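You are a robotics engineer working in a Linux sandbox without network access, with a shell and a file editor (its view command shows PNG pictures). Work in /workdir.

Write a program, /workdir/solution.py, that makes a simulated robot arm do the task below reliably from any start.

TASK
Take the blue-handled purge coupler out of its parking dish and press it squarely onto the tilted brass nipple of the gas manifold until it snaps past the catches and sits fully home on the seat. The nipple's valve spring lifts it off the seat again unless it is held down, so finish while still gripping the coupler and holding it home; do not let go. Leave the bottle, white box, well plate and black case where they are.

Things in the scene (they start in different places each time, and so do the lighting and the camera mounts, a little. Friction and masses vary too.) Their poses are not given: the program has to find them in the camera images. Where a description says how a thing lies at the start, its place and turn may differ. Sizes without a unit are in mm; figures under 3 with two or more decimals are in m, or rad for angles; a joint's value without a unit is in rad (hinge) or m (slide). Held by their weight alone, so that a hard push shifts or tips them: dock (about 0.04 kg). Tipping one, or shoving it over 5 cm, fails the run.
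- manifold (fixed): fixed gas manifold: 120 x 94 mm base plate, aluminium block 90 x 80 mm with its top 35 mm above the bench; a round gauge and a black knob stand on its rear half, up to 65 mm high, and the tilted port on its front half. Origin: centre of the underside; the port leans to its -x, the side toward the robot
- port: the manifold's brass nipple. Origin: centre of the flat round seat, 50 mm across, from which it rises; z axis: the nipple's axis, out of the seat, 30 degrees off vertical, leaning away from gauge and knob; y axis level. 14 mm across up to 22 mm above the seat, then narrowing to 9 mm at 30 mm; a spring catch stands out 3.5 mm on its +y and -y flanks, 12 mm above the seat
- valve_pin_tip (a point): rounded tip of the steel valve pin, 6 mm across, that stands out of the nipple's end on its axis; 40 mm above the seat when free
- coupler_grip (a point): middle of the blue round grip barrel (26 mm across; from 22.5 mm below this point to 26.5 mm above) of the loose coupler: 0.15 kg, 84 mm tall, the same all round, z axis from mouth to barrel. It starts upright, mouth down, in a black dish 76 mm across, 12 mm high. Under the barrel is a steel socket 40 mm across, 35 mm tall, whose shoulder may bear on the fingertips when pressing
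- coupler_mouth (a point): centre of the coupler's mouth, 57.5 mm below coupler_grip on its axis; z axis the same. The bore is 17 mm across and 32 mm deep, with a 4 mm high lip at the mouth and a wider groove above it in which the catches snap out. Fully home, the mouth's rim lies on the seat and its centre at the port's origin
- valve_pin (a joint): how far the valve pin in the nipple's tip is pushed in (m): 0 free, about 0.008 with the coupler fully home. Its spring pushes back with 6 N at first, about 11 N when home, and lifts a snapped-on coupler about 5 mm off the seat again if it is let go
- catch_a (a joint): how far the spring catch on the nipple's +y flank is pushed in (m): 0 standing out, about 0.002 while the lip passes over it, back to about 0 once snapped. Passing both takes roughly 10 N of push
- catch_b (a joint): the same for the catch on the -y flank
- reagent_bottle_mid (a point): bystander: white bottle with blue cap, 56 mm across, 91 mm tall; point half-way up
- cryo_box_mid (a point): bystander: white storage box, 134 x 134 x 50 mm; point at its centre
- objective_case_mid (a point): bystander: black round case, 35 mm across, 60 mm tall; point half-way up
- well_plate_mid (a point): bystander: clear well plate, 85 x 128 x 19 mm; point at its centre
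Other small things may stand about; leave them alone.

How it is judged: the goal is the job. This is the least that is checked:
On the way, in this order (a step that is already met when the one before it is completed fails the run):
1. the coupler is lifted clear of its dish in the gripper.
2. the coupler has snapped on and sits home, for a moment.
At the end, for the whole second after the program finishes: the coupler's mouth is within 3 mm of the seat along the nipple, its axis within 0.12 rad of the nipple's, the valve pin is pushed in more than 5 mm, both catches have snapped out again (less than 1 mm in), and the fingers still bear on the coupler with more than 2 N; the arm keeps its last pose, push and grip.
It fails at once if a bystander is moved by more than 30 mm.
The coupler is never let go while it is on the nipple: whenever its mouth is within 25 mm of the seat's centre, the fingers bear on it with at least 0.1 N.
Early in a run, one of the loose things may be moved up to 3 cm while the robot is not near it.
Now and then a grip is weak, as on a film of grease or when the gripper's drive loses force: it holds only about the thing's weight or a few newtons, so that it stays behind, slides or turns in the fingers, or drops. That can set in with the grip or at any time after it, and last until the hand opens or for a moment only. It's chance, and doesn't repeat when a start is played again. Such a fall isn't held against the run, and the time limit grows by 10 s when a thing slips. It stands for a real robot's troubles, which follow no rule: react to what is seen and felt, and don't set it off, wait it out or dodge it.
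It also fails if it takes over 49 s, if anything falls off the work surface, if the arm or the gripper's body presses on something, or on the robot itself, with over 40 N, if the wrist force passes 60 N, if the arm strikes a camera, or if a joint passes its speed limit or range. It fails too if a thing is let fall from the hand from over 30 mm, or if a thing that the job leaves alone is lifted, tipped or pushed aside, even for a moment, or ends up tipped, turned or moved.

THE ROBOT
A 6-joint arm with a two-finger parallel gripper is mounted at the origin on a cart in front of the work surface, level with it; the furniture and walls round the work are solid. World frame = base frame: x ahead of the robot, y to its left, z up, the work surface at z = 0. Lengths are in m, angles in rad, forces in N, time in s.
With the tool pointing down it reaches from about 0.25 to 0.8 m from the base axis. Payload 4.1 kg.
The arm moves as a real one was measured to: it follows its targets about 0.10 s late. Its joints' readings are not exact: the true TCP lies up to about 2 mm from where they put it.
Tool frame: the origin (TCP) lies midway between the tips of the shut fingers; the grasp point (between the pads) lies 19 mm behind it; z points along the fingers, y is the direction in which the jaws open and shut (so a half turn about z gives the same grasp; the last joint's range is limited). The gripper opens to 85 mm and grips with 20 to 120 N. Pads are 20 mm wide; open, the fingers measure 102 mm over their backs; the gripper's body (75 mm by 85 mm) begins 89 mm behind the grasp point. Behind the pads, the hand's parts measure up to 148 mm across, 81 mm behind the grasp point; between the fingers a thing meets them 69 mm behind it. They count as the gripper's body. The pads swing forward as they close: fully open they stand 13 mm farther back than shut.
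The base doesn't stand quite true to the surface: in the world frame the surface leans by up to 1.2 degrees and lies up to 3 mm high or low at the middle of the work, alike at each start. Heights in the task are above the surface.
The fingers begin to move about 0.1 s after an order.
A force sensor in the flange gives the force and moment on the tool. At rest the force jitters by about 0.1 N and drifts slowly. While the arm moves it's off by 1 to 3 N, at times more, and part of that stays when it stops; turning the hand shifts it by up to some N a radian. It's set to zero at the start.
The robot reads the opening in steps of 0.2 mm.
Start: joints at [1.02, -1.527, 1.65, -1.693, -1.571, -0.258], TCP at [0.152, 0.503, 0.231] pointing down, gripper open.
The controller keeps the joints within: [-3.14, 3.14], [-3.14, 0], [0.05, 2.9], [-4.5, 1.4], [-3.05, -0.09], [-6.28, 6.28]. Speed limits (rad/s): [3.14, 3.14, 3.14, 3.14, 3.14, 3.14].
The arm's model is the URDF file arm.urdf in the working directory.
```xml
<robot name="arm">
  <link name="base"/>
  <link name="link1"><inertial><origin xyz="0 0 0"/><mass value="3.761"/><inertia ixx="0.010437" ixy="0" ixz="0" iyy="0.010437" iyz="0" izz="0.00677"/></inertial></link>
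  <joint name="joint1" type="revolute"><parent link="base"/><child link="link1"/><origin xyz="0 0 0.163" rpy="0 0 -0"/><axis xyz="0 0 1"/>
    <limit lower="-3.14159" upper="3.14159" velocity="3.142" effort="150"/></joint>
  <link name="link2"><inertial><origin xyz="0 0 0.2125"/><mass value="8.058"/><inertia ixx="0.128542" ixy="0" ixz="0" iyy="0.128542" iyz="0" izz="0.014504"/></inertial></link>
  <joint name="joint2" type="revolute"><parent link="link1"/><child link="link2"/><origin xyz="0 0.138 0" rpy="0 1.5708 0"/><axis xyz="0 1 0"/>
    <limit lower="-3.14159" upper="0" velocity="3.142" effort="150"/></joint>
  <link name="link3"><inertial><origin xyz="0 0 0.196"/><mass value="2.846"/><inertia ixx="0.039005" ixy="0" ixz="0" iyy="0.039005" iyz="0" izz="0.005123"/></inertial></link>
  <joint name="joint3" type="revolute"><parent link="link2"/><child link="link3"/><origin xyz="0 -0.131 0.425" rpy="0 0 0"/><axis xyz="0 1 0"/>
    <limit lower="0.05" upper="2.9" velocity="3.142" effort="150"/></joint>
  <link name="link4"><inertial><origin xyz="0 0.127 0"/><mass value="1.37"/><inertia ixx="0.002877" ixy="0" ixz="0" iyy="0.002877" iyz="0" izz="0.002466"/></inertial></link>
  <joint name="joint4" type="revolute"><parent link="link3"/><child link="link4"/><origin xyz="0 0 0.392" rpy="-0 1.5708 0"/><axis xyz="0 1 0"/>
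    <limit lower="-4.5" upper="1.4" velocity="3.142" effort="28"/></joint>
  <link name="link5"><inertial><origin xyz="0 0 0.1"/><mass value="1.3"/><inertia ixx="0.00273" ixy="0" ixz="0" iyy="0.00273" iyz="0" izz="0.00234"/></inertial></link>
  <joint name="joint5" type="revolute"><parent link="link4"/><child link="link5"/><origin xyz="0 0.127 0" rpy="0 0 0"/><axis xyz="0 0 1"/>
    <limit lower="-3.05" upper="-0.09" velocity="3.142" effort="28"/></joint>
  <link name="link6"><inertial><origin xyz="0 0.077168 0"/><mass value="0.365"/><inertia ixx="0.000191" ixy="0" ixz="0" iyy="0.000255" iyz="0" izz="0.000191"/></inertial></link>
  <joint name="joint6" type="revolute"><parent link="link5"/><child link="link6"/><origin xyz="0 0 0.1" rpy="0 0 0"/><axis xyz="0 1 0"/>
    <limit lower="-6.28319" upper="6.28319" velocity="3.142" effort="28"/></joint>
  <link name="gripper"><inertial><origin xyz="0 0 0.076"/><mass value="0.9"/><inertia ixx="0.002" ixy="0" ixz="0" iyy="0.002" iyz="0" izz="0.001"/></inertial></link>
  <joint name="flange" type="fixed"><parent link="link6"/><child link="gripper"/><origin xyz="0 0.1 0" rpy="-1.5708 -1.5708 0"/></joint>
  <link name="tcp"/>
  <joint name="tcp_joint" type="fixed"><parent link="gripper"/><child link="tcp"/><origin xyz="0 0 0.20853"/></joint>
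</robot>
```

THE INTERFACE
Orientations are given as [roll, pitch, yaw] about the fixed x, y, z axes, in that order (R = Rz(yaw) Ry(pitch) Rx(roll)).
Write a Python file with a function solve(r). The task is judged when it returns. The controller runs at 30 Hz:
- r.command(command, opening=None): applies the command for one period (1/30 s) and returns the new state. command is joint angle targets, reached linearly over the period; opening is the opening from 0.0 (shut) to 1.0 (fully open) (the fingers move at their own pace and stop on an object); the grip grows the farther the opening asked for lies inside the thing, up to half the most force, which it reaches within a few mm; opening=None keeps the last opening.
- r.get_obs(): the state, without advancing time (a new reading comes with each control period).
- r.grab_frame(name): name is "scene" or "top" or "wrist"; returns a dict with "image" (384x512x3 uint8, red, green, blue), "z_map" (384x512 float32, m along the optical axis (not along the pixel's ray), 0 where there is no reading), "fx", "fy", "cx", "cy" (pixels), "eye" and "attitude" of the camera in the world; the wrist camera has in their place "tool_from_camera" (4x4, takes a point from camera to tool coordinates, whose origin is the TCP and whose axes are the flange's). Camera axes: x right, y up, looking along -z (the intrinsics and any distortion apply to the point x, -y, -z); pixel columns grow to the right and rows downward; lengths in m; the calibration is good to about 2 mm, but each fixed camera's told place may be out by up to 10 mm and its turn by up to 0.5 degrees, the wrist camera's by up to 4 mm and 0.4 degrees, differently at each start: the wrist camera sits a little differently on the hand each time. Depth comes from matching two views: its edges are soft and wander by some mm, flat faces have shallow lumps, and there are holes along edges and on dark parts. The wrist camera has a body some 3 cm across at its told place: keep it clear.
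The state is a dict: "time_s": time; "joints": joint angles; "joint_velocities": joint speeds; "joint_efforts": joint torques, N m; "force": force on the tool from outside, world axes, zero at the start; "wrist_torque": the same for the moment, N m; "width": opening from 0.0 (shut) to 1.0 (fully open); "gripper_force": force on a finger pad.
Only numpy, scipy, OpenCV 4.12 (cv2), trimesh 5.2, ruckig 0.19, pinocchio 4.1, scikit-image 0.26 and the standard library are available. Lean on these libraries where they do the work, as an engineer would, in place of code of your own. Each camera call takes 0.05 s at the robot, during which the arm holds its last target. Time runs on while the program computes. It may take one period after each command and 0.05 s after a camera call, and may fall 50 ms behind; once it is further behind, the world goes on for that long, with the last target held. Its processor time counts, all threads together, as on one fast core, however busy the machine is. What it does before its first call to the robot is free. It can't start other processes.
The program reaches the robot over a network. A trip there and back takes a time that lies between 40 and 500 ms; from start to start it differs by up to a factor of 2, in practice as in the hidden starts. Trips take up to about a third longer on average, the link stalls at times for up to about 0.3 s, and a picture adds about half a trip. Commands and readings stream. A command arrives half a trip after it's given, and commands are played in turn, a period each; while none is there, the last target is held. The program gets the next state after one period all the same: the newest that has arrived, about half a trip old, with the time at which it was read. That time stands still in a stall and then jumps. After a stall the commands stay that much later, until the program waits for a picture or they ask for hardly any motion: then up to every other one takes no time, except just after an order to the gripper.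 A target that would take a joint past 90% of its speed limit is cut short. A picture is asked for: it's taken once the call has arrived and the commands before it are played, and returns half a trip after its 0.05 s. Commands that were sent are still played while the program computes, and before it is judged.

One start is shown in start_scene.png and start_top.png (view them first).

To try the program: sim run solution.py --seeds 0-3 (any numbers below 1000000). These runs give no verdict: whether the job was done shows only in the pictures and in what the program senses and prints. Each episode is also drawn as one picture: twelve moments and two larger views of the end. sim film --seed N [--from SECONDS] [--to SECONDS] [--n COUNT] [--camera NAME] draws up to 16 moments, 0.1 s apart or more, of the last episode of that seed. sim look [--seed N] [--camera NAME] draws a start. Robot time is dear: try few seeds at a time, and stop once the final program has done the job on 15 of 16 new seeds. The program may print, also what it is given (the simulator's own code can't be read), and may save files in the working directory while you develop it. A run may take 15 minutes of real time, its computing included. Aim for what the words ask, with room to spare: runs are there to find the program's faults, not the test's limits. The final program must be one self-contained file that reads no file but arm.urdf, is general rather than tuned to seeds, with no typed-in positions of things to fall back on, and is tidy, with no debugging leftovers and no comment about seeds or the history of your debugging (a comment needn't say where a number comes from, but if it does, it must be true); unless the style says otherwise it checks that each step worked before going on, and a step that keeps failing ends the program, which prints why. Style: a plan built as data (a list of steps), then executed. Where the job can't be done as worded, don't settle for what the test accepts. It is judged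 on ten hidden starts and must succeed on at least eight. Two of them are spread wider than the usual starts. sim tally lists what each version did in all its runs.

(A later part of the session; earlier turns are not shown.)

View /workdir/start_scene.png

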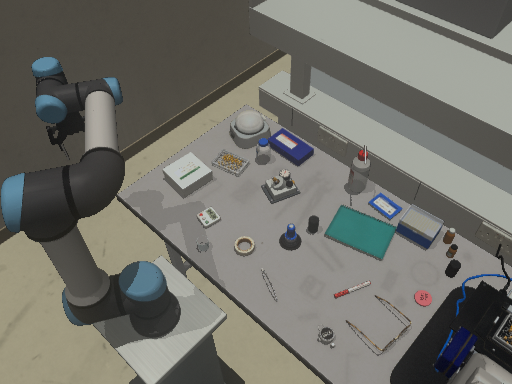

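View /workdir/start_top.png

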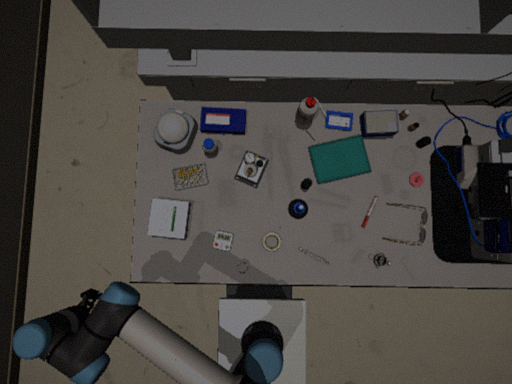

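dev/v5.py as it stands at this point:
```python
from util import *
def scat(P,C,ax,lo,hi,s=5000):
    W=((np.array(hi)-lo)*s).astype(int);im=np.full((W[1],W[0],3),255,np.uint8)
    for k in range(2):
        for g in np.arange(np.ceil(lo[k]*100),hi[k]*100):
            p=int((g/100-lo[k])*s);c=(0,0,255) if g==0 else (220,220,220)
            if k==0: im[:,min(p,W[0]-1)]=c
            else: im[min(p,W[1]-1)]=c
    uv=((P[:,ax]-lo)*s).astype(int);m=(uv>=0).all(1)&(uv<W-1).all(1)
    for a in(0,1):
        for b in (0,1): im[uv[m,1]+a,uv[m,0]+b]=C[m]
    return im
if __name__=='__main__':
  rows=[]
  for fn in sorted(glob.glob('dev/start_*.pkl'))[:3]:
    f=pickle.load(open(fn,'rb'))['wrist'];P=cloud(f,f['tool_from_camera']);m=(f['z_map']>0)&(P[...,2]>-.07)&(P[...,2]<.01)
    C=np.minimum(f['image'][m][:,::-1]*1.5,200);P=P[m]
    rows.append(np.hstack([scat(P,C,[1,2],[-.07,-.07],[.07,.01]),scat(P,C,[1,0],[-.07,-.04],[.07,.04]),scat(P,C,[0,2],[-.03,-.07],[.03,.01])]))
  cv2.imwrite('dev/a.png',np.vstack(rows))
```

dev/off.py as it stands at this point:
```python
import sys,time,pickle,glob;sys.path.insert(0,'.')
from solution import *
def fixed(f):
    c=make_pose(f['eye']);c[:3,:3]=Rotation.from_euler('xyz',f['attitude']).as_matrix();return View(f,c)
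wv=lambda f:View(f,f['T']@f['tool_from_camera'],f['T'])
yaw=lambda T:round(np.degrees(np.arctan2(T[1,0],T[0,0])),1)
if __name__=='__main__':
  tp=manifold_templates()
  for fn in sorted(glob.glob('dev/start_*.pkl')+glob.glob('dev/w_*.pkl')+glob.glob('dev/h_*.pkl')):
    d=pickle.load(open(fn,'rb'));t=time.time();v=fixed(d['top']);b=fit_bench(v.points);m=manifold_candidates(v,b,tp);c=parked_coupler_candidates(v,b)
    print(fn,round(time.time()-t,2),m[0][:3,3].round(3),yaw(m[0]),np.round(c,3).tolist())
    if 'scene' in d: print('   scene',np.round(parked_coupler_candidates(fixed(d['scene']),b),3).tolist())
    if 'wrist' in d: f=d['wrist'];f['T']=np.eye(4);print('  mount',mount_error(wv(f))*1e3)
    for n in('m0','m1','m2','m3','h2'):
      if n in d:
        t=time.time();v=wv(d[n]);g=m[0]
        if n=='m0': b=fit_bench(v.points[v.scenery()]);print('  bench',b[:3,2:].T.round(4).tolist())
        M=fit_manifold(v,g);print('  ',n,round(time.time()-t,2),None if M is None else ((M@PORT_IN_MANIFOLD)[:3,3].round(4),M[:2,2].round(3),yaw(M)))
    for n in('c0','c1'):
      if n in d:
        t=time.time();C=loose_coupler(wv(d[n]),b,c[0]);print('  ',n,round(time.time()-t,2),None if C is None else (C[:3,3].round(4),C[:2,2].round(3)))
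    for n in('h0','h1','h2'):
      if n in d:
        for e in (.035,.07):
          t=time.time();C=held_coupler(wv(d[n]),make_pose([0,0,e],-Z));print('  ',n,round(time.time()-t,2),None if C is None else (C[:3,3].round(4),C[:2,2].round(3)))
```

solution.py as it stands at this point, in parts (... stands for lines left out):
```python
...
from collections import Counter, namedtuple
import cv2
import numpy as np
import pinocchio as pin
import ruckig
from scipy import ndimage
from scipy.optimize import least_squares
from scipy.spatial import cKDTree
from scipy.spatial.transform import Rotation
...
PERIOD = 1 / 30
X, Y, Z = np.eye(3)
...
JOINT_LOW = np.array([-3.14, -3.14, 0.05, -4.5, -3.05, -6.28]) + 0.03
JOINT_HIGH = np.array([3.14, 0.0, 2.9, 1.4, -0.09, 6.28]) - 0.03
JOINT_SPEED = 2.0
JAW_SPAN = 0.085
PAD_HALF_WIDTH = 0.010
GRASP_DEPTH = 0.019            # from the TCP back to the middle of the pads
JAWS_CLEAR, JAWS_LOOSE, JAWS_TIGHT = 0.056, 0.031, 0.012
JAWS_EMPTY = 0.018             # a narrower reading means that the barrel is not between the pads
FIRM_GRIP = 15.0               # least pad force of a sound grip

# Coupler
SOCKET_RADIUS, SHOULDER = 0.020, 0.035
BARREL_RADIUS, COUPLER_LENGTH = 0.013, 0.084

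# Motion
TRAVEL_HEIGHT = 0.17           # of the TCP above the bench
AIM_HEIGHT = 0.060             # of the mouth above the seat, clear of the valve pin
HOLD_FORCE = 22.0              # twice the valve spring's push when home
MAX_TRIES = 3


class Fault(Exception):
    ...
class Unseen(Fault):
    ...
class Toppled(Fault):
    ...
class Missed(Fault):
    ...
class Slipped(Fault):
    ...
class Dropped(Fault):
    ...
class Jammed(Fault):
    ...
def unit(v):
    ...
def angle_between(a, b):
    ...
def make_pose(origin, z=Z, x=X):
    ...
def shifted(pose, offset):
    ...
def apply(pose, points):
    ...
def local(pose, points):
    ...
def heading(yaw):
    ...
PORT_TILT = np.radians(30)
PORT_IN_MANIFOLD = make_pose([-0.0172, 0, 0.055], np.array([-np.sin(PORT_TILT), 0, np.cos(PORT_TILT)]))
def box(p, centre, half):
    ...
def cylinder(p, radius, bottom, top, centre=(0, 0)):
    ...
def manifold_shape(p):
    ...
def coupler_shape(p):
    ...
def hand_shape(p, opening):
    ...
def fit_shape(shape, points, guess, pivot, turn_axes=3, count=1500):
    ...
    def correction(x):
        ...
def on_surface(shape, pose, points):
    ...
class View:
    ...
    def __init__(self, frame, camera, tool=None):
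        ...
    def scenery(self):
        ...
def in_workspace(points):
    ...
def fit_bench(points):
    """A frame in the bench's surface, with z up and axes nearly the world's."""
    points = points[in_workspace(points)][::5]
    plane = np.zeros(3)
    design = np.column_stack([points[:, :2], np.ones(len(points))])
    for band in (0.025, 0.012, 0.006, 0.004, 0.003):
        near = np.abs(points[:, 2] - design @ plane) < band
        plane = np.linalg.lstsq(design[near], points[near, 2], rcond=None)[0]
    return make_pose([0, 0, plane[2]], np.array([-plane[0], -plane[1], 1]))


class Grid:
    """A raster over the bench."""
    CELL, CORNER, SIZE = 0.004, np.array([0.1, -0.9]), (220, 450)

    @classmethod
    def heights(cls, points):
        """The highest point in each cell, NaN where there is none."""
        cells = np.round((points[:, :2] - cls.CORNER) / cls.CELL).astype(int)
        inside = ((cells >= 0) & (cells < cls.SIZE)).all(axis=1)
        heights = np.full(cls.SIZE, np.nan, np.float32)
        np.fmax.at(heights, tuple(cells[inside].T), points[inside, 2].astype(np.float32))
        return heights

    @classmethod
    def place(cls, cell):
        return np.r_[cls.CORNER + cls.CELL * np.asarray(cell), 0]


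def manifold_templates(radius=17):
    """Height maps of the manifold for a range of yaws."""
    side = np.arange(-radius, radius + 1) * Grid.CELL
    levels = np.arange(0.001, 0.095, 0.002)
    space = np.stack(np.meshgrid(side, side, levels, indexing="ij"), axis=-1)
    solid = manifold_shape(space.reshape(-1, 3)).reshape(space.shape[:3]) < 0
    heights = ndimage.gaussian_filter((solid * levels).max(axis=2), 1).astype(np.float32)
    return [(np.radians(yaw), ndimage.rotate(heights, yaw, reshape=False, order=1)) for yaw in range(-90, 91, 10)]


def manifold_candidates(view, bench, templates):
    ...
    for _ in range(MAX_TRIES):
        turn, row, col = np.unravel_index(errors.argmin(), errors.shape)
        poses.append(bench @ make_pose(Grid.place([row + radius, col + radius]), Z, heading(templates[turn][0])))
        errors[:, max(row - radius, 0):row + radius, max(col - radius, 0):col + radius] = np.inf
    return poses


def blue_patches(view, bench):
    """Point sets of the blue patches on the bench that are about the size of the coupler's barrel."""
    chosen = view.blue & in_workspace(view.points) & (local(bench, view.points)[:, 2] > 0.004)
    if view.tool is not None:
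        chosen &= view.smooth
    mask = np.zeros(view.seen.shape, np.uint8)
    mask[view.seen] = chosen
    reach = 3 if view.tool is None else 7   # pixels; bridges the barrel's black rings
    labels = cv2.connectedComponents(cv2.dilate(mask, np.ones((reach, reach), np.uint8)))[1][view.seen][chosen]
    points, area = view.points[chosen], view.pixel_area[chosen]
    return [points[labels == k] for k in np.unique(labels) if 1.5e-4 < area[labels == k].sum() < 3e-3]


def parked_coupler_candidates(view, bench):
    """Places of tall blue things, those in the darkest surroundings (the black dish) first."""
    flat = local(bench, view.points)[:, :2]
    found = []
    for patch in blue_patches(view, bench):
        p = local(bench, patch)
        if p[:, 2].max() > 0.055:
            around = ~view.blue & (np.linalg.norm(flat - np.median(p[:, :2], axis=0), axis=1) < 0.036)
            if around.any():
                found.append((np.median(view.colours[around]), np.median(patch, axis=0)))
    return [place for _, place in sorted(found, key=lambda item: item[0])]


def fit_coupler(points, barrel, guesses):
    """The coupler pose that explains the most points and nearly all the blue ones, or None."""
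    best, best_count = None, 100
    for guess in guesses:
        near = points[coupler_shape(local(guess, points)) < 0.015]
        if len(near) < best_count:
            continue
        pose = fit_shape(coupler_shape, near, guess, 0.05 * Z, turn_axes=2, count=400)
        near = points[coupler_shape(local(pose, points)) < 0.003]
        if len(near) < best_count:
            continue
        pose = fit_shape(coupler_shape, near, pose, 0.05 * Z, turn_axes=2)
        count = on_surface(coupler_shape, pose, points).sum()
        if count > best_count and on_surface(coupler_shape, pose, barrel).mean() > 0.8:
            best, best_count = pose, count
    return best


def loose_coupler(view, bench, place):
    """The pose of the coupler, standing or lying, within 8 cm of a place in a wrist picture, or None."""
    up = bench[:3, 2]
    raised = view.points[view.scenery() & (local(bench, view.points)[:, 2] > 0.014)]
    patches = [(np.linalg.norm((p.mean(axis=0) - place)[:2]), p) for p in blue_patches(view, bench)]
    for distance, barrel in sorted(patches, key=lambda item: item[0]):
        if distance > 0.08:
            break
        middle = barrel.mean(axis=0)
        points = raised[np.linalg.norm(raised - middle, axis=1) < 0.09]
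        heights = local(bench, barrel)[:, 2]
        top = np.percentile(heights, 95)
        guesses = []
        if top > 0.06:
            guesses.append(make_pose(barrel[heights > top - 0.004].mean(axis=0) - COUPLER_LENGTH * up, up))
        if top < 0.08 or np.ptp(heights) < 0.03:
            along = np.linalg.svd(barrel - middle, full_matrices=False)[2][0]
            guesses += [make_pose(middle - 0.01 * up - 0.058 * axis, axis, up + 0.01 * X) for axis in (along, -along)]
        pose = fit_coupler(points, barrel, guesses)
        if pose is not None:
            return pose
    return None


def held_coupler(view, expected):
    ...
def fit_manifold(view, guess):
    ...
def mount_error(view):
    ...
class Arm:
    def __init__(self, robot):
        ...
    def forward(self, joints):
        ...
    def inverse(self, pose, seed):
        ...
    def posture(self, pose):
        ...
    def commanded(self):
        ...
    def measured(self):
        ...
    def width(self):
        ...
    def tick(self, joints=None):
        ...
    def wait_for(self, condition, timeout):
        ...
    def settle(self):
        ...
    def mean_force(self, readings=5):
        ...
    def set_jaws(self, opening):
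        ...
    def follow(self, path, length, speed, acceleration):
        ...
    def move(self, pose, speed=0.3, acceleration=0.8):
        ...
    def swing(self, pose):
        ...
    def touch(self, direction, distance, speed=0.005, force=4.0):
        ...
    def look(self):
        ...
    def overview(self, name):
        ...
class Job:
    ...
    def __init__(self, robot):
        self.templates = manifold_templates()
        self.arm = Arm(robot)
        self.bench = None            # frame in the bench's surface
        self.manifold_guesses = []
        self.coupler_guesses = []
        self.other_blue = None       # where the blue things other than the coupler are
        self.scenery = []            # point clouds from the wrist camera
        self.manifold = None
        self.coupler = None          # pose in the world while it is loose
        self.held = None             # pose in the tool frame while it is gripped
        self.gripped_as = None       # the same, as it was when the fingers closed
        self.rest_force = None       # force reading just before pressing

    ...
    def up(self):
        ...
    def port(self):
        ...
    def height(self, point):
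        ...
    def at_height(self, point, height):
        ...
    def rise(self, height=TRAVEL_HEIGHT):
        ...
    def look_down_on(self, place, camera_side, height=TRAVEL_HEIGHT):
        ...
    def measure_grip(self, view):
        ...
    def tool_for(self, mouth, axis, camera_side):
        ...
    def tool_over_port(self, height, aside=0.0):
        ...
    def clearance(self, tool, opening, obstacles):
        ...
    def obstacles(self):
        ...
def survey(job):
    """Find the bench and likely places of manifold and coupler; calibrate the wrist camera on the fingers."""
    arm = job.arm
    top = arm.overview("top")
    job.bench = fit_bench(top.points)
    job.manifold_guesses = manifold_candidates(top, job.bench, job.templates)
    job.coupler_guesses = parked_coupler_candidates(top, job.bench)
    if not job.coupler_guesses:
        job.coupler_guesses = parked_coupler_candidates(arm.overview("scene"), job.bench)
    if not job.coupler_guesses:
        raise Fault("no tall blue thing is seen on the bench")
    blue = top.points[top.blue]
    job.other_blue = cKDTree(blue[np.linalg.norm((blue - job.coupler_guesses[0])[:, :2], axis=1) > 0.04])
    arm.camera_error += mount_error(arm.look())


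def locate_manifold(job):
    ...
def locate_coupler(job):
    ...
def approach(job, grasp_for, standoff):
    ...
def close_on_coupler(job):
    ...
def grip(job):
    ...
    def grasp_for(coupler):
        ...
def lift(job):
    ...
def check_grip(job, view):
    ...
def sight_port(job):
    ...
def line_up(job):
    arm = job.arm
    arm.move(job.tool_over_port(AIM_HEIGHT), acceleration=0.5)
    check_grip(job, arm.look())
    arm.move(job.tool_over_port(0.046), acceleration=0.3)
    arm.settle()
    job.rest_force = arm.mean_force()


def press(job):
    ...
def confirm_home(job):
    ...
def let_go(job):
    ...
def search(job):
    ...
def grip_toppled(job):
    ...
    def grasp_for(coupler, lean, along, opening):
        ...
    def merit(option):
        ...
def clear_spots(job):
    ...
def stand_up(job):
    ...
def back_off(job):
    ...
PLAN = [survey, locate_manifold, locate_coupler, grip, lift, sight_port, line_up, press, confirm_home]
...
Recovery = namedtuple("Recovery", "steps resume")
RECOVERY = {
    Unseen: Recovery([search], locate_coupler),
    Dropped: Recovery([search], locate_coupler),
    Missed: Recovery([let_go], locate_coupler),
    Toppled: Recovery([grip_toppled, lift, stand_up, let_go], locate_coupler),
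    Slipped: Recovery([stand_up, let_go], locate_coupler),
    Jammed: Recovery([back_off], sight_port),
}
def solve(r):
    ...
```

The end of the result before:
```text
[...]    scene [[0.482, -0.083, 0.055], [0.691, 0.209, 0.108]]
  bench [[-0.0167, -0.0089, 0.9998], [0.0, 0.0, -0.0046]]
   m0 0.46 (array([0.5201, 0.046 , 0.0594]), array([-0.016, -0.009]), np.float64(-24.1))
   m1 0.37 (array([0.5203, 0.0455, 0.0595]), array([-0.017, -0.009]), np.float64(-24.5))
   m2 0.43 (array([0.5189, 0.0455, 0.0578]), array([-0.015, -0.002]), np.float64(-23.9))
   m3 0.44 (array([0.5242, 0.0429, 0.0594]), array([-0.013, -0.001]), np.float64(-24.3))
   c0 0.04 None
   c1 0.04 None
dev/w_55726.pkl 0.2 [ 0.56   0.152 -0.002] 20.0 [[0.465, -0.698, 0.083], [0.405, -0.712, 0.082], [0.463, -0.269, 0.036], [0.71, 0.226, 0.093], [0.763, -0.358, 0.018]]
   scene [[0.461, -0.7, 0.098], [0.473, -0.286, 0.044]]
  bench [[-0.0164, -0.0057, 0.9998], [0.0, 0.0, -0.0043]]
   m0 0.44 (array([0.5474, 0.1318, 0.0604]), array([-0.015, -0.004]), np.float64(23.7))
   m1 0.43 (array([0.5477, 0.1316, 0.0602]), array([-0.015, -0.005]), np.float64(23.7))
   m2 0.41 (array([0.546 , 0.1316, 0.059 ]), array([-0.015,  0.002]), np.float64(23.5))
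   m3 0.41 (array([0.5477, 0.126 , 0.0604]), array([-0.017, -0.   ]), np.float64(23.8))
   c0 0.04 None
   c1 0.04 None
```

```bash
cd /workdir; python - <<'E'
s=open('solution.py').read()
a=s.index('def manifold_templates');b=s.index('def blue_patches')
s=s[:a]+'''def height_template(shape, radius):
    """The shape's height map as a fixed camera's blurred depth would show it."""
    side = np.arange(-radius, radius + 1) * Grid.CELL
    levels = np.arange(0.001, 0.095, 0.002)
    space = np.stack(np.meshgrid(side, side, levels, indexing="ij"), axis=-1)
    solid = shape(space.reshape(-1, 3)).reshape(space.shape[:3]) < 0
    return ndimage.gaussian_filter((solid * levels).max(axis=2), 1).astype(np.float32)


MANIFOLD_YAWS = np.arange(-90, 91, 10)
MANIFOLD_TEMPLATE = height_template(manifold_shape, 17)
COUPLER_TEMPLATE = height_template(coupler_shape, 11)


def height_map(view, bench):
    """Heights above the bench, with small gaps filled in."""
    heights = Grid.heights(local(bench, view.points[np.abs(view.points[:, 2]) < 0.25]))
    gap, nearest = ndimage.distance_transform_edt(np.isnan(heights), return_indices=True)
    return cv2.GaussianBlur(np.where(gap < 4, heights[tuple(nearest)], 0).astype(np.float32), None, 0.8)


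def mismatch(heights, template):
    """The squared difference from the template centred on each cell."""
    return np.pad(cv2.matchTemplate(heights, template, cv2.TM_SQDIFF), len(template) // 2, constant_values=np.inf)


def manifold_candidates(heights, bench):
    """Rough poses of the manifold in a height map, the best match first."""
    errors = np.array([mismatch(heights, ndimage.rotate(MANIFOLD_TEMPLATE, yaw, reshape=False, order=1))
                       for yaw in MANIFOLD_YAWS])
    cells = np.indices(Grid.SIZE).reshape(2, -1).T
    errors[:, ~in_workspace(Grid.place(cells)).reshape(Grid.SIZE)] = np.inf
    radius = len(MANIFOLD_TEMPLATE) // 2
    poses = []
    for _ in range(MAX_TRIES):
        turn, row, col = np.unravel_index(errors.argmin(), errors.shape)
        poses.append(bench @ make_pose(Grid.place([row, col]), Z, heading(np.radians(MANIFOLD_YAWS[turn]))))
        errors[:, row - radius:row + radius, col - radius:col + radius] = np.inf
    return poses


'''+s[b:]
a=s.index('def parked_coupler_candidates');b=s.index('def fit_coupler')
s=s[:a]+'''def parked_coupler_candidates(view, heights, bench):
    """Places of blue patches where the height map looks like the standing coupler, the best match first."""
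    errors = ndimage.minimum_filter(mismatch(heights, COUPLER_TEMPLATE), 7)
    bare_bench = (COUPLER_TEMPLATE ** 2).sum()
    places = [np.median(patch, axis=0) for patch in blue_patches(view, bench)]
    scored = [(errors[tuple(Grid.cell(place))], place) for place in places]
    return [place for error, place in sorted(scored, key=lambda item: item[0]) if error < 0.8 * bare_bench]


'''+s[b:]
s=s.replace('''        cells = np.round((points[:, :2] - cls.CORNER) / cls.CELL).astype(int)
''','''        cells = cls.cell(points)
''')
s=s.replace('''    @classmethod
    def place(cls, cell):
        return np.r_[cls.CORNER + cls.CELL * np.asarray(cell), 0]
''','''    @classmethod
    def cell(cls, points):
        return np.round((points[..., :2] - cls.CORNER) / cls.CELL).astype(int)

    @classmethod
    def place(cls, cells):
        return np.insert(cls.CORNER + cls.CELL * np.asarray(cells), 2, 0, axis=-1)
''')
s=s.replace("        self.templates = manifold_templates()\n","")
s=s.replace('''    job.manifold_guesses = manifold_candidates(top, job.bench, job.templates)
    job.coupler_guesses = parked_coupler_candidates(top, job.bench)
    if not job.coupler_guesses:
        job.coupler_guesses = parked_coupler_candidates(arm.overview("scene"), job.bench)
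    if not job.coupler_guesses:
        raise Fault("no tall blue thing is seen on the bench")
''','''    heights = height_map(top, job.bench)
    job.manifold_guesses = manifold_candidates(heights, job.bench)
    job.coupler_guesses = (parked_coupler_candidates(top, heights, job.bench)
                           or parked_coupler_candidates(arm.overview("scene"), heights, job.bench))
    if not job.coupler_guesses:
        raise Fault("nothing on the bench looks like the coupler")
''')
open('solution.py','w').write(s)
s=open('dev/off.py').read()
s=s.replace("  tp=manifold_templates()\n","").replace("m=manifold_candidates(v,b,tp);c=parked_coupler_candidates(v,b)","H=height_map(v,b);m=manifold_candidates(H,b);c=parked_coupler_candidates(v,H,b);E=ndimage.minimum_filter(mismatch(H,COUPLER_TEMPLATE),7)/(COUPLER_TEMPLATE**2).sum();print(sorted((round(float(E[tuple(Grid.cell(np.median(p,0)))]),2),int(v.pixel_area.mean()*0+len(p))) for p in blue_patches(v,b)))").replace("fixed(d['scene']),b)","fixed(d['scene']),H,b)")
open('dev/off.py','w').write(s)
E
OMP_NUM_THREADS=1 python dev/off.py | grep -v ' m[0-3] \| h[0-2] '
```

```text
[(0.22, 85), (0.8, 34), (2.38, 22), (2.7, 83), (28.76, 28), (35.13, 28)]
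dev/h_55726.pkl 0.44 [ 0.56   0.152 -0.002] 20.0 [[0.463, -0.269, 0.036], [0.797, -0.231, 0.005]]
   c1 0.18 (array([ 0.4792, -0.2818,  0.0084]), array([-0.116, -0.095]))
[(0.16, 87), (0.92, 12), (3.06, 86), (20.23, 40)]
dev/start_2201449.pkl 0.31 [0.54  0.128 0.002] -20.0 [[0.487, -0.161, 0.043]]
   scene [[0.473, -0.163, 0.051]]
  mount [-2.47729675  0.59936981  0.        ]
[(0.16, 87), (0.95, 15), (2.27, 82), (21.36, 22)]
dev/start_2201450.pkl 0.29 [0.612 0.052 0.001] 0.0 [[0.483, -0.178, 0.044]]
   scene [[0.481, -0.177, 0.042]]
  mount [0.46381687 0.07208043 0.        ]
[(0.28, 81), (0.84, 63), (2.33, 20), (2.46, 85), (27.16, 30), (39.12, 33)]
dev/start_2201458.pkl 0.3 [ 0.56   0.152 -0.002] 20.0 [[0.466, -0.269, 0.042]]
   scene [[0.472, -0.286, 0.041], [0.807, -0.261, 0.007]]
  mount [-1.17586009 -2.64670355  0.        ]
[(0.17, 89), (0.91, 30), (3.07, 87), (16.45, 37)]
dev/start_2201508.pkl 0.34 [0.548 0.04  0.007] -20.0 [[0.496, -0.072, 0.052]]
   scene [[0.483, -0.084, 0.053]]
  mount [-1.87720543  1.2916724   0.        ]
[(0.19, 86), (0.88, 29), (3.29, 86), (15.71, 48)]
dev/w_54374.pkl 0.31 [0.548 0.04  0.007] -20.0 [[0.497, -0.072, 0.047]]
   scene [[0.482, -0.083, 0.055]]
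  bench [[-0.0167, -0.0089, 0.9998], [0.0, 0.0, -0.0046]]
   c0 0.13 (array([ 0.4946, -0.0783,  0.0089]), array([-0.034,  0.019]))
   c1 0.09 (array([ 0.4951, -0.0783,  0.0088]), array([-0.022, -0.012]))
[(0.22, 85), (0.8, 34), (2.38, 22), (2.7, 83), (28.76, 28), (35.13, 28)]
dev/w_55726.pkl 0.19 [ 0.56   0.152 -0.002] 20.0 [[0.463, -0.269, 0.036], [0.797, -0.231, 0.005]]
   scene [[0.473, -0.286, 0.044], [0.808, -0.257, 0.008]]
  bench [[-0.0164, -0.0057, 0.9998], [0.0, 0.0, -0.0043]]
   c0 0.04 None
   c1 0.04 None
```

```bash
cd /workdir; sed -i 's/error < 0.8 \* bare_bench/error < 0.65 * bare_bench/' solution.py; cat > dev/v8.py <<'E'
from off import *
from v5 import scat
rows=[]
for fn,n in(('dev/h_55726.pkl','c1'),('dev/w_54374.pkl','c1'),('dev/w_54374.pkl','c0')):
    d=pickle.load(open(fn,'rb'));v=fixed(d['top']);b=fit_bench(v.points);c=parked_coupler_candidates(v,height_map(v,b),b)
    v=wv(d[n]);b=fit_bench(v.points[v.scenery()]);C=loose_coupler(v,b,c[0]);print(C[:3,2:].T,b[:3,2])
    m=v.scenery();p=local(make_pose(apply(C,.06*Z)-.06*b[:3,2],b[:3,2]),v.points[m]);col=np.minimum(v.colours[m][:,::-1]*1.3,200)
    a=abs(p[:,1])<.005;e=abs(p[:,0])<.005
    rows.append(np.hstack([cv2.resize(d[n]['image'][...,::-1],(667,500)),scat(p[a],col[a],[0,2],[-.05,-.01],[.05,.09])[:500],scat(p[e],col[e],[1,2],[-.05,-.01],[.05,.09])[:500]]))
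cv2.imwrite('dev/a.png',np.vstack(rows))
E
python dev/v8.py
```

View /workdir/dev/a.png

```text
[[-0.01849609 -0.02116235  0.99960495]
 [ 0.47341597 -0.2888665   0.00788865]] [-0.01596056 -0.00233156  0.9998699 ]
Traceback (most recent call last):
  File "/workdir/dev/v8.py", line 9, in <module>
    rows.append(np.hstack([cv2.resize(d[n]['image'][...,::-1],(667,500)),scat(p[a],col[a],[0,2],[-.05,-.01],[.05,.09])[:500],scat(p[e],col[e],[1,2],[-.05,-.01],[.05,.09])[:500]]))
                ~~~~~~~~~^^^^^^^^^^^^^^^^^^^^^^^^^^^^^^^^^^^^^^^^^^^^^^^^^^^^^^^^^^^^^^^^^^^^^^^^^^^^^^^^^^^^^^^^^^^^^^^^^^^^^^^^^^^^^^^^^^^^^^^^^^^^^^^^^^^^^^^^^^^^^^^^^^^^^^^^^
ValueError: all the input array dimensions except for the concatenation axis must match exactly, but along dimension 0, the array at index 0 has size 500 and the array at index 1 has size 499
```

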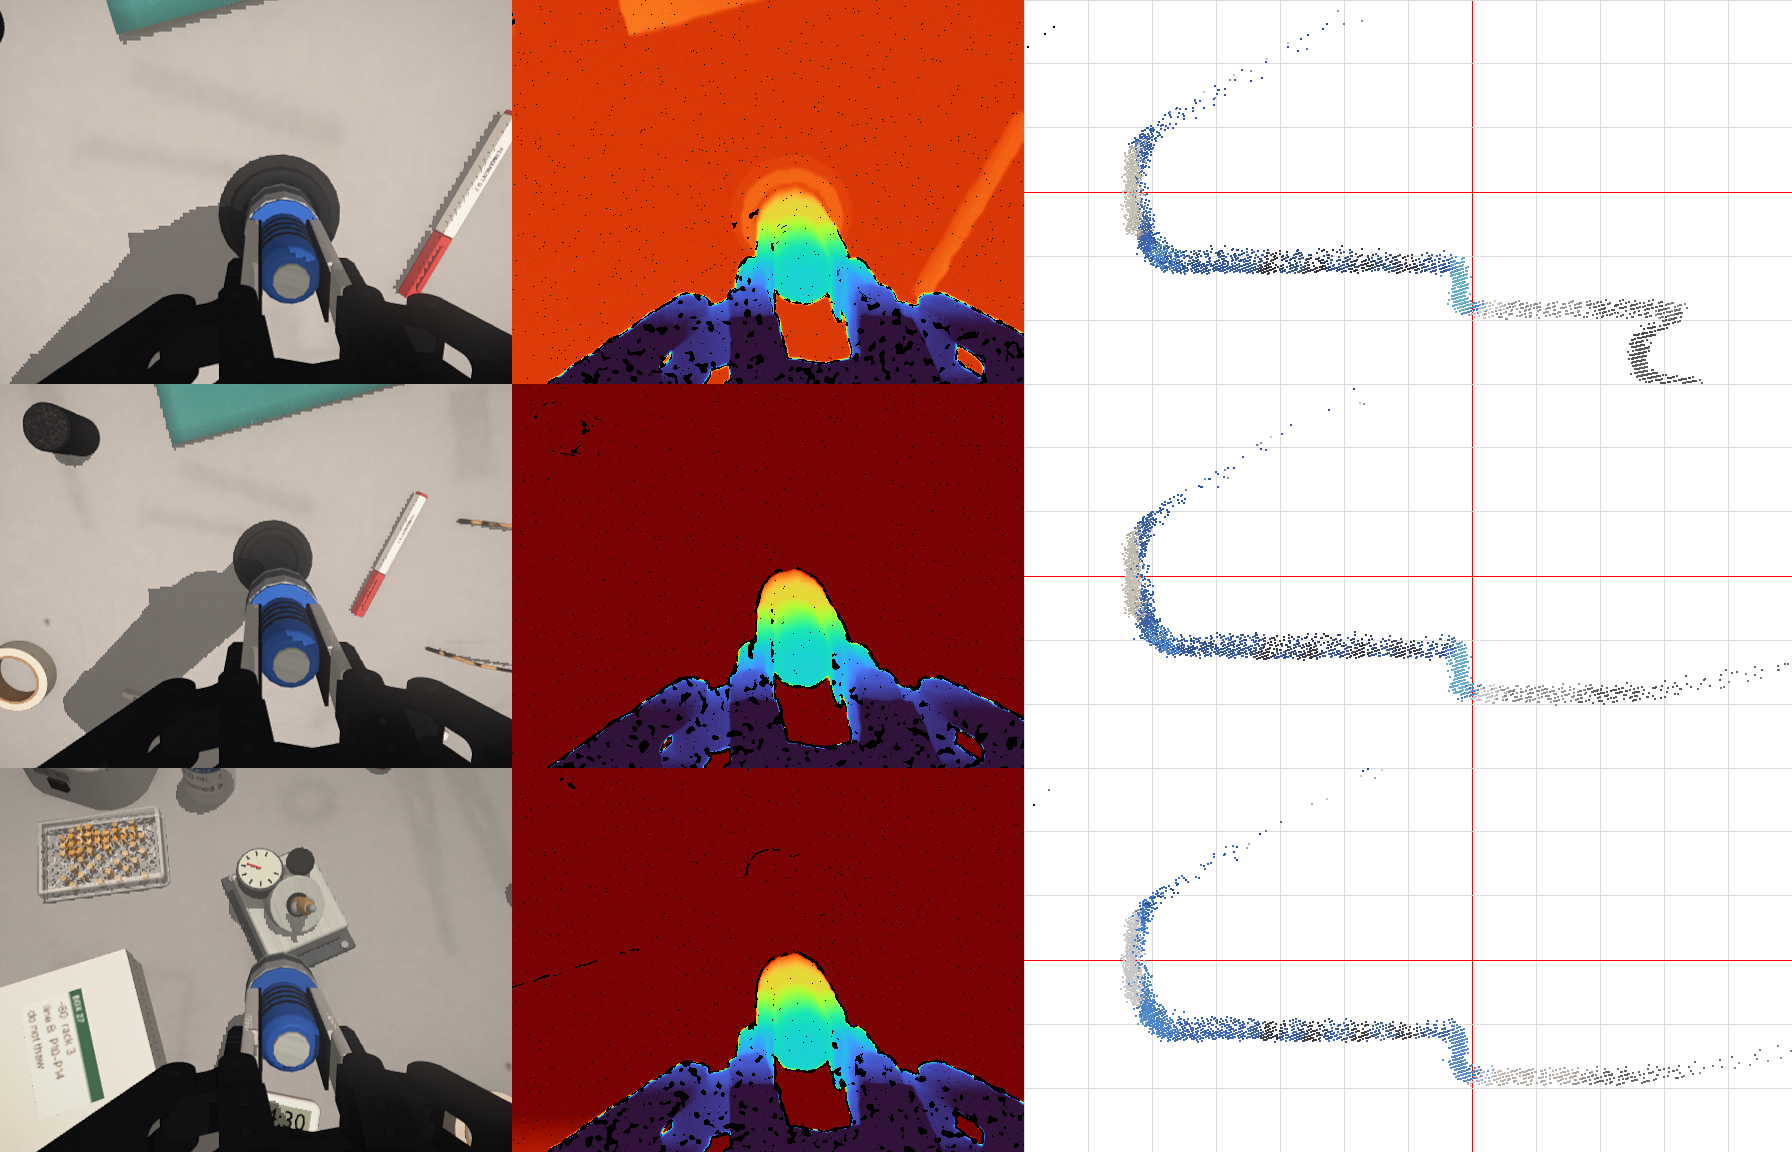

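```bash
cd /workdir; python - <<'E'
s=open('solution.py').read()
a=s.index('    best, best_count = None, 100');b=s.index('        count = on_surface(coupler_shape')
s=s[:a]+'''    best, best_count = None, 100
    for pose in guesses:
        for margin, sample in ((0.015, 400), (0.003, 1500)):
            p = local(pose, points)
            near = points[(coupler_shape(p) < margin) & (p[:, 2] > DISH_HEIGHT + 0.003)]
            if len(near) > 50:
                pose = fit_shape(coupler_shape, near, pose, 0.05 * Z, turn_axes=2, count=sample)
'''+s[b:]
s=s.replace("BARREL_RADIUS, COUPLER_LENGTH = 0.013, 0.084\n","BARREL_RADIUS, COUPLER_LENGTH = 0.013, 0.084\nDISH_HEIGHT = 0.012\n")
s=s.replace("[:, 2] > 0.014)]","[:, 2] > DISH_HEIGHT + 0.002)]")
open('solution.py','w').write(s)
E
OMP_NUM_THREADS=1 python dev/off.py | grep ' c[0-3] \| h[0-2] '
cat > dev/run.sh <<'E'
cd /workdir; cat solution.py $2 dev/wrap.py > dev/logged.py; sim run dev/logged.py --seeds $1
E
cat > dev/tr.py <<'E'
from off import *
d=pickle.load(open(sys.argv[1],'rb'));M=pin.buildModelFromUrdf('arm.urdf');D=M.createData()
def fk(q): pin.framesForwardKinematics(M,D,np.asarray(q));return D.oMf[M.getFrameId('tcp')].homogeneous.copy()
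step=sys.argv[2];k=int(sys.argv[3])
e=[e for e in d['ev'] if e[0]==step][-1][2]
for s,c,o,st in [l for l in d['log'] if l[0]==step][::k]:
    if step=='press':
        port=e['manifold']@PORT_IN_MANIFOLD;f=lambda q:(local(port,apply(fk(q),e['held'][:3,3]))*1e3).round(2);F=(st['force']-e['rest_force'])@port[:3,:3]
    else: f=lambda q:(fk(q)[:3,3]*1e3).round(2);F=st['force']
    print('%.2f'%st['time_s'],f(c),f(st['joints']),F.round(1),round(st['width']*85,1),round(st['gripper_force']))
E
sh dev/run.sh 0
```

```text
   h2 0.65 (array([0.5471, 0.129 , 0.0598]), array([-0.015,  0.003]), np.float64(22.7))
   c1 0.11 (array([ 0.4734, -0.2888,  0.0079]), array([-0.019, -0.021]))
   h0 0.08 (array([-0.0009, -0.0009,  0.033 ]), array([-0.002,  0.016]))
   h0 0.33 (array([-0.0009, -0.0008,  0.033 ]), array([-0.002,  0.015]))
   h1 0.07 (array([-0.0007, -0.0004,  0.0329]), array([-0.006,  0.004]))
   h1 0.29 (array([-0.0007, -0.0008,  0.0329]), array([-0.006,  0.012]))
   h2 0.07 (array([-0.001 , -0.0004,  0.0328]), array([-0.002,  0.005]))
   h2 0.28 (array([-0.001 , -0.0004,  0.0328]), array([-0.002,  0.005]))
   c0 0.23 (array([ 0.4946, -0.0783,  0.0089]), array([-0.034,  0.01 ]))
   c1 0.15 (array([ 0.4951, -0.0784,  0.0088]), array([-0.021, -0.01 ]))
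   c0 0.04 None
   c1 0.04 None
seed 0: ran (47.23 s, 0.82 s of it while the program computed)
  peaks (forces smoothed over 0.04 s; joint_speed as a share of its limit): {'wrist_N': 14.48, 'joint_speed': 0.52}
  printed:
    11.2 s: grip failed: the arm does not reach its target
    12.5 s: grip failed: the coupler has moved
    16.2 s: locate_coupler failed: the coupler is not upright
    22.4 s: lift failed: the grip is weak: the coupler slid 4 mm
    26.1 s: locate_coupler failed: the coupler is not upright
    32.5 s: grip_toppled failed: the arm does not reach its target
    38.7 s: grip_toppled failed: the arm does not reach its target
    44.8 s: grip_toppled failed: the arm does not reach its target
    giving up: grip_toppled failed 3 times
    survey 0.5 locate_manifold 2.9 locate_coupler 4.5 grip 11.2 grip 12.5 search 14.5 locate_coupler 16.2 grip_toppled 20.9 lift 22.4 let_go 23.7 locate_coupler 26.1 grip_toppled 32.5 grip_toppled 38.7 grip_toppled 44.8
    dev/logs/21405864.pkl cam [-1.9  1.3  0. ] man (array([0.539, 0.038]), -24) held (array([42.5, -0.8, 44.5]), array([-0.706,  0.011]))
seed 0 drawn, picture: /workdir/pics/film_9_0.png
1 run
```

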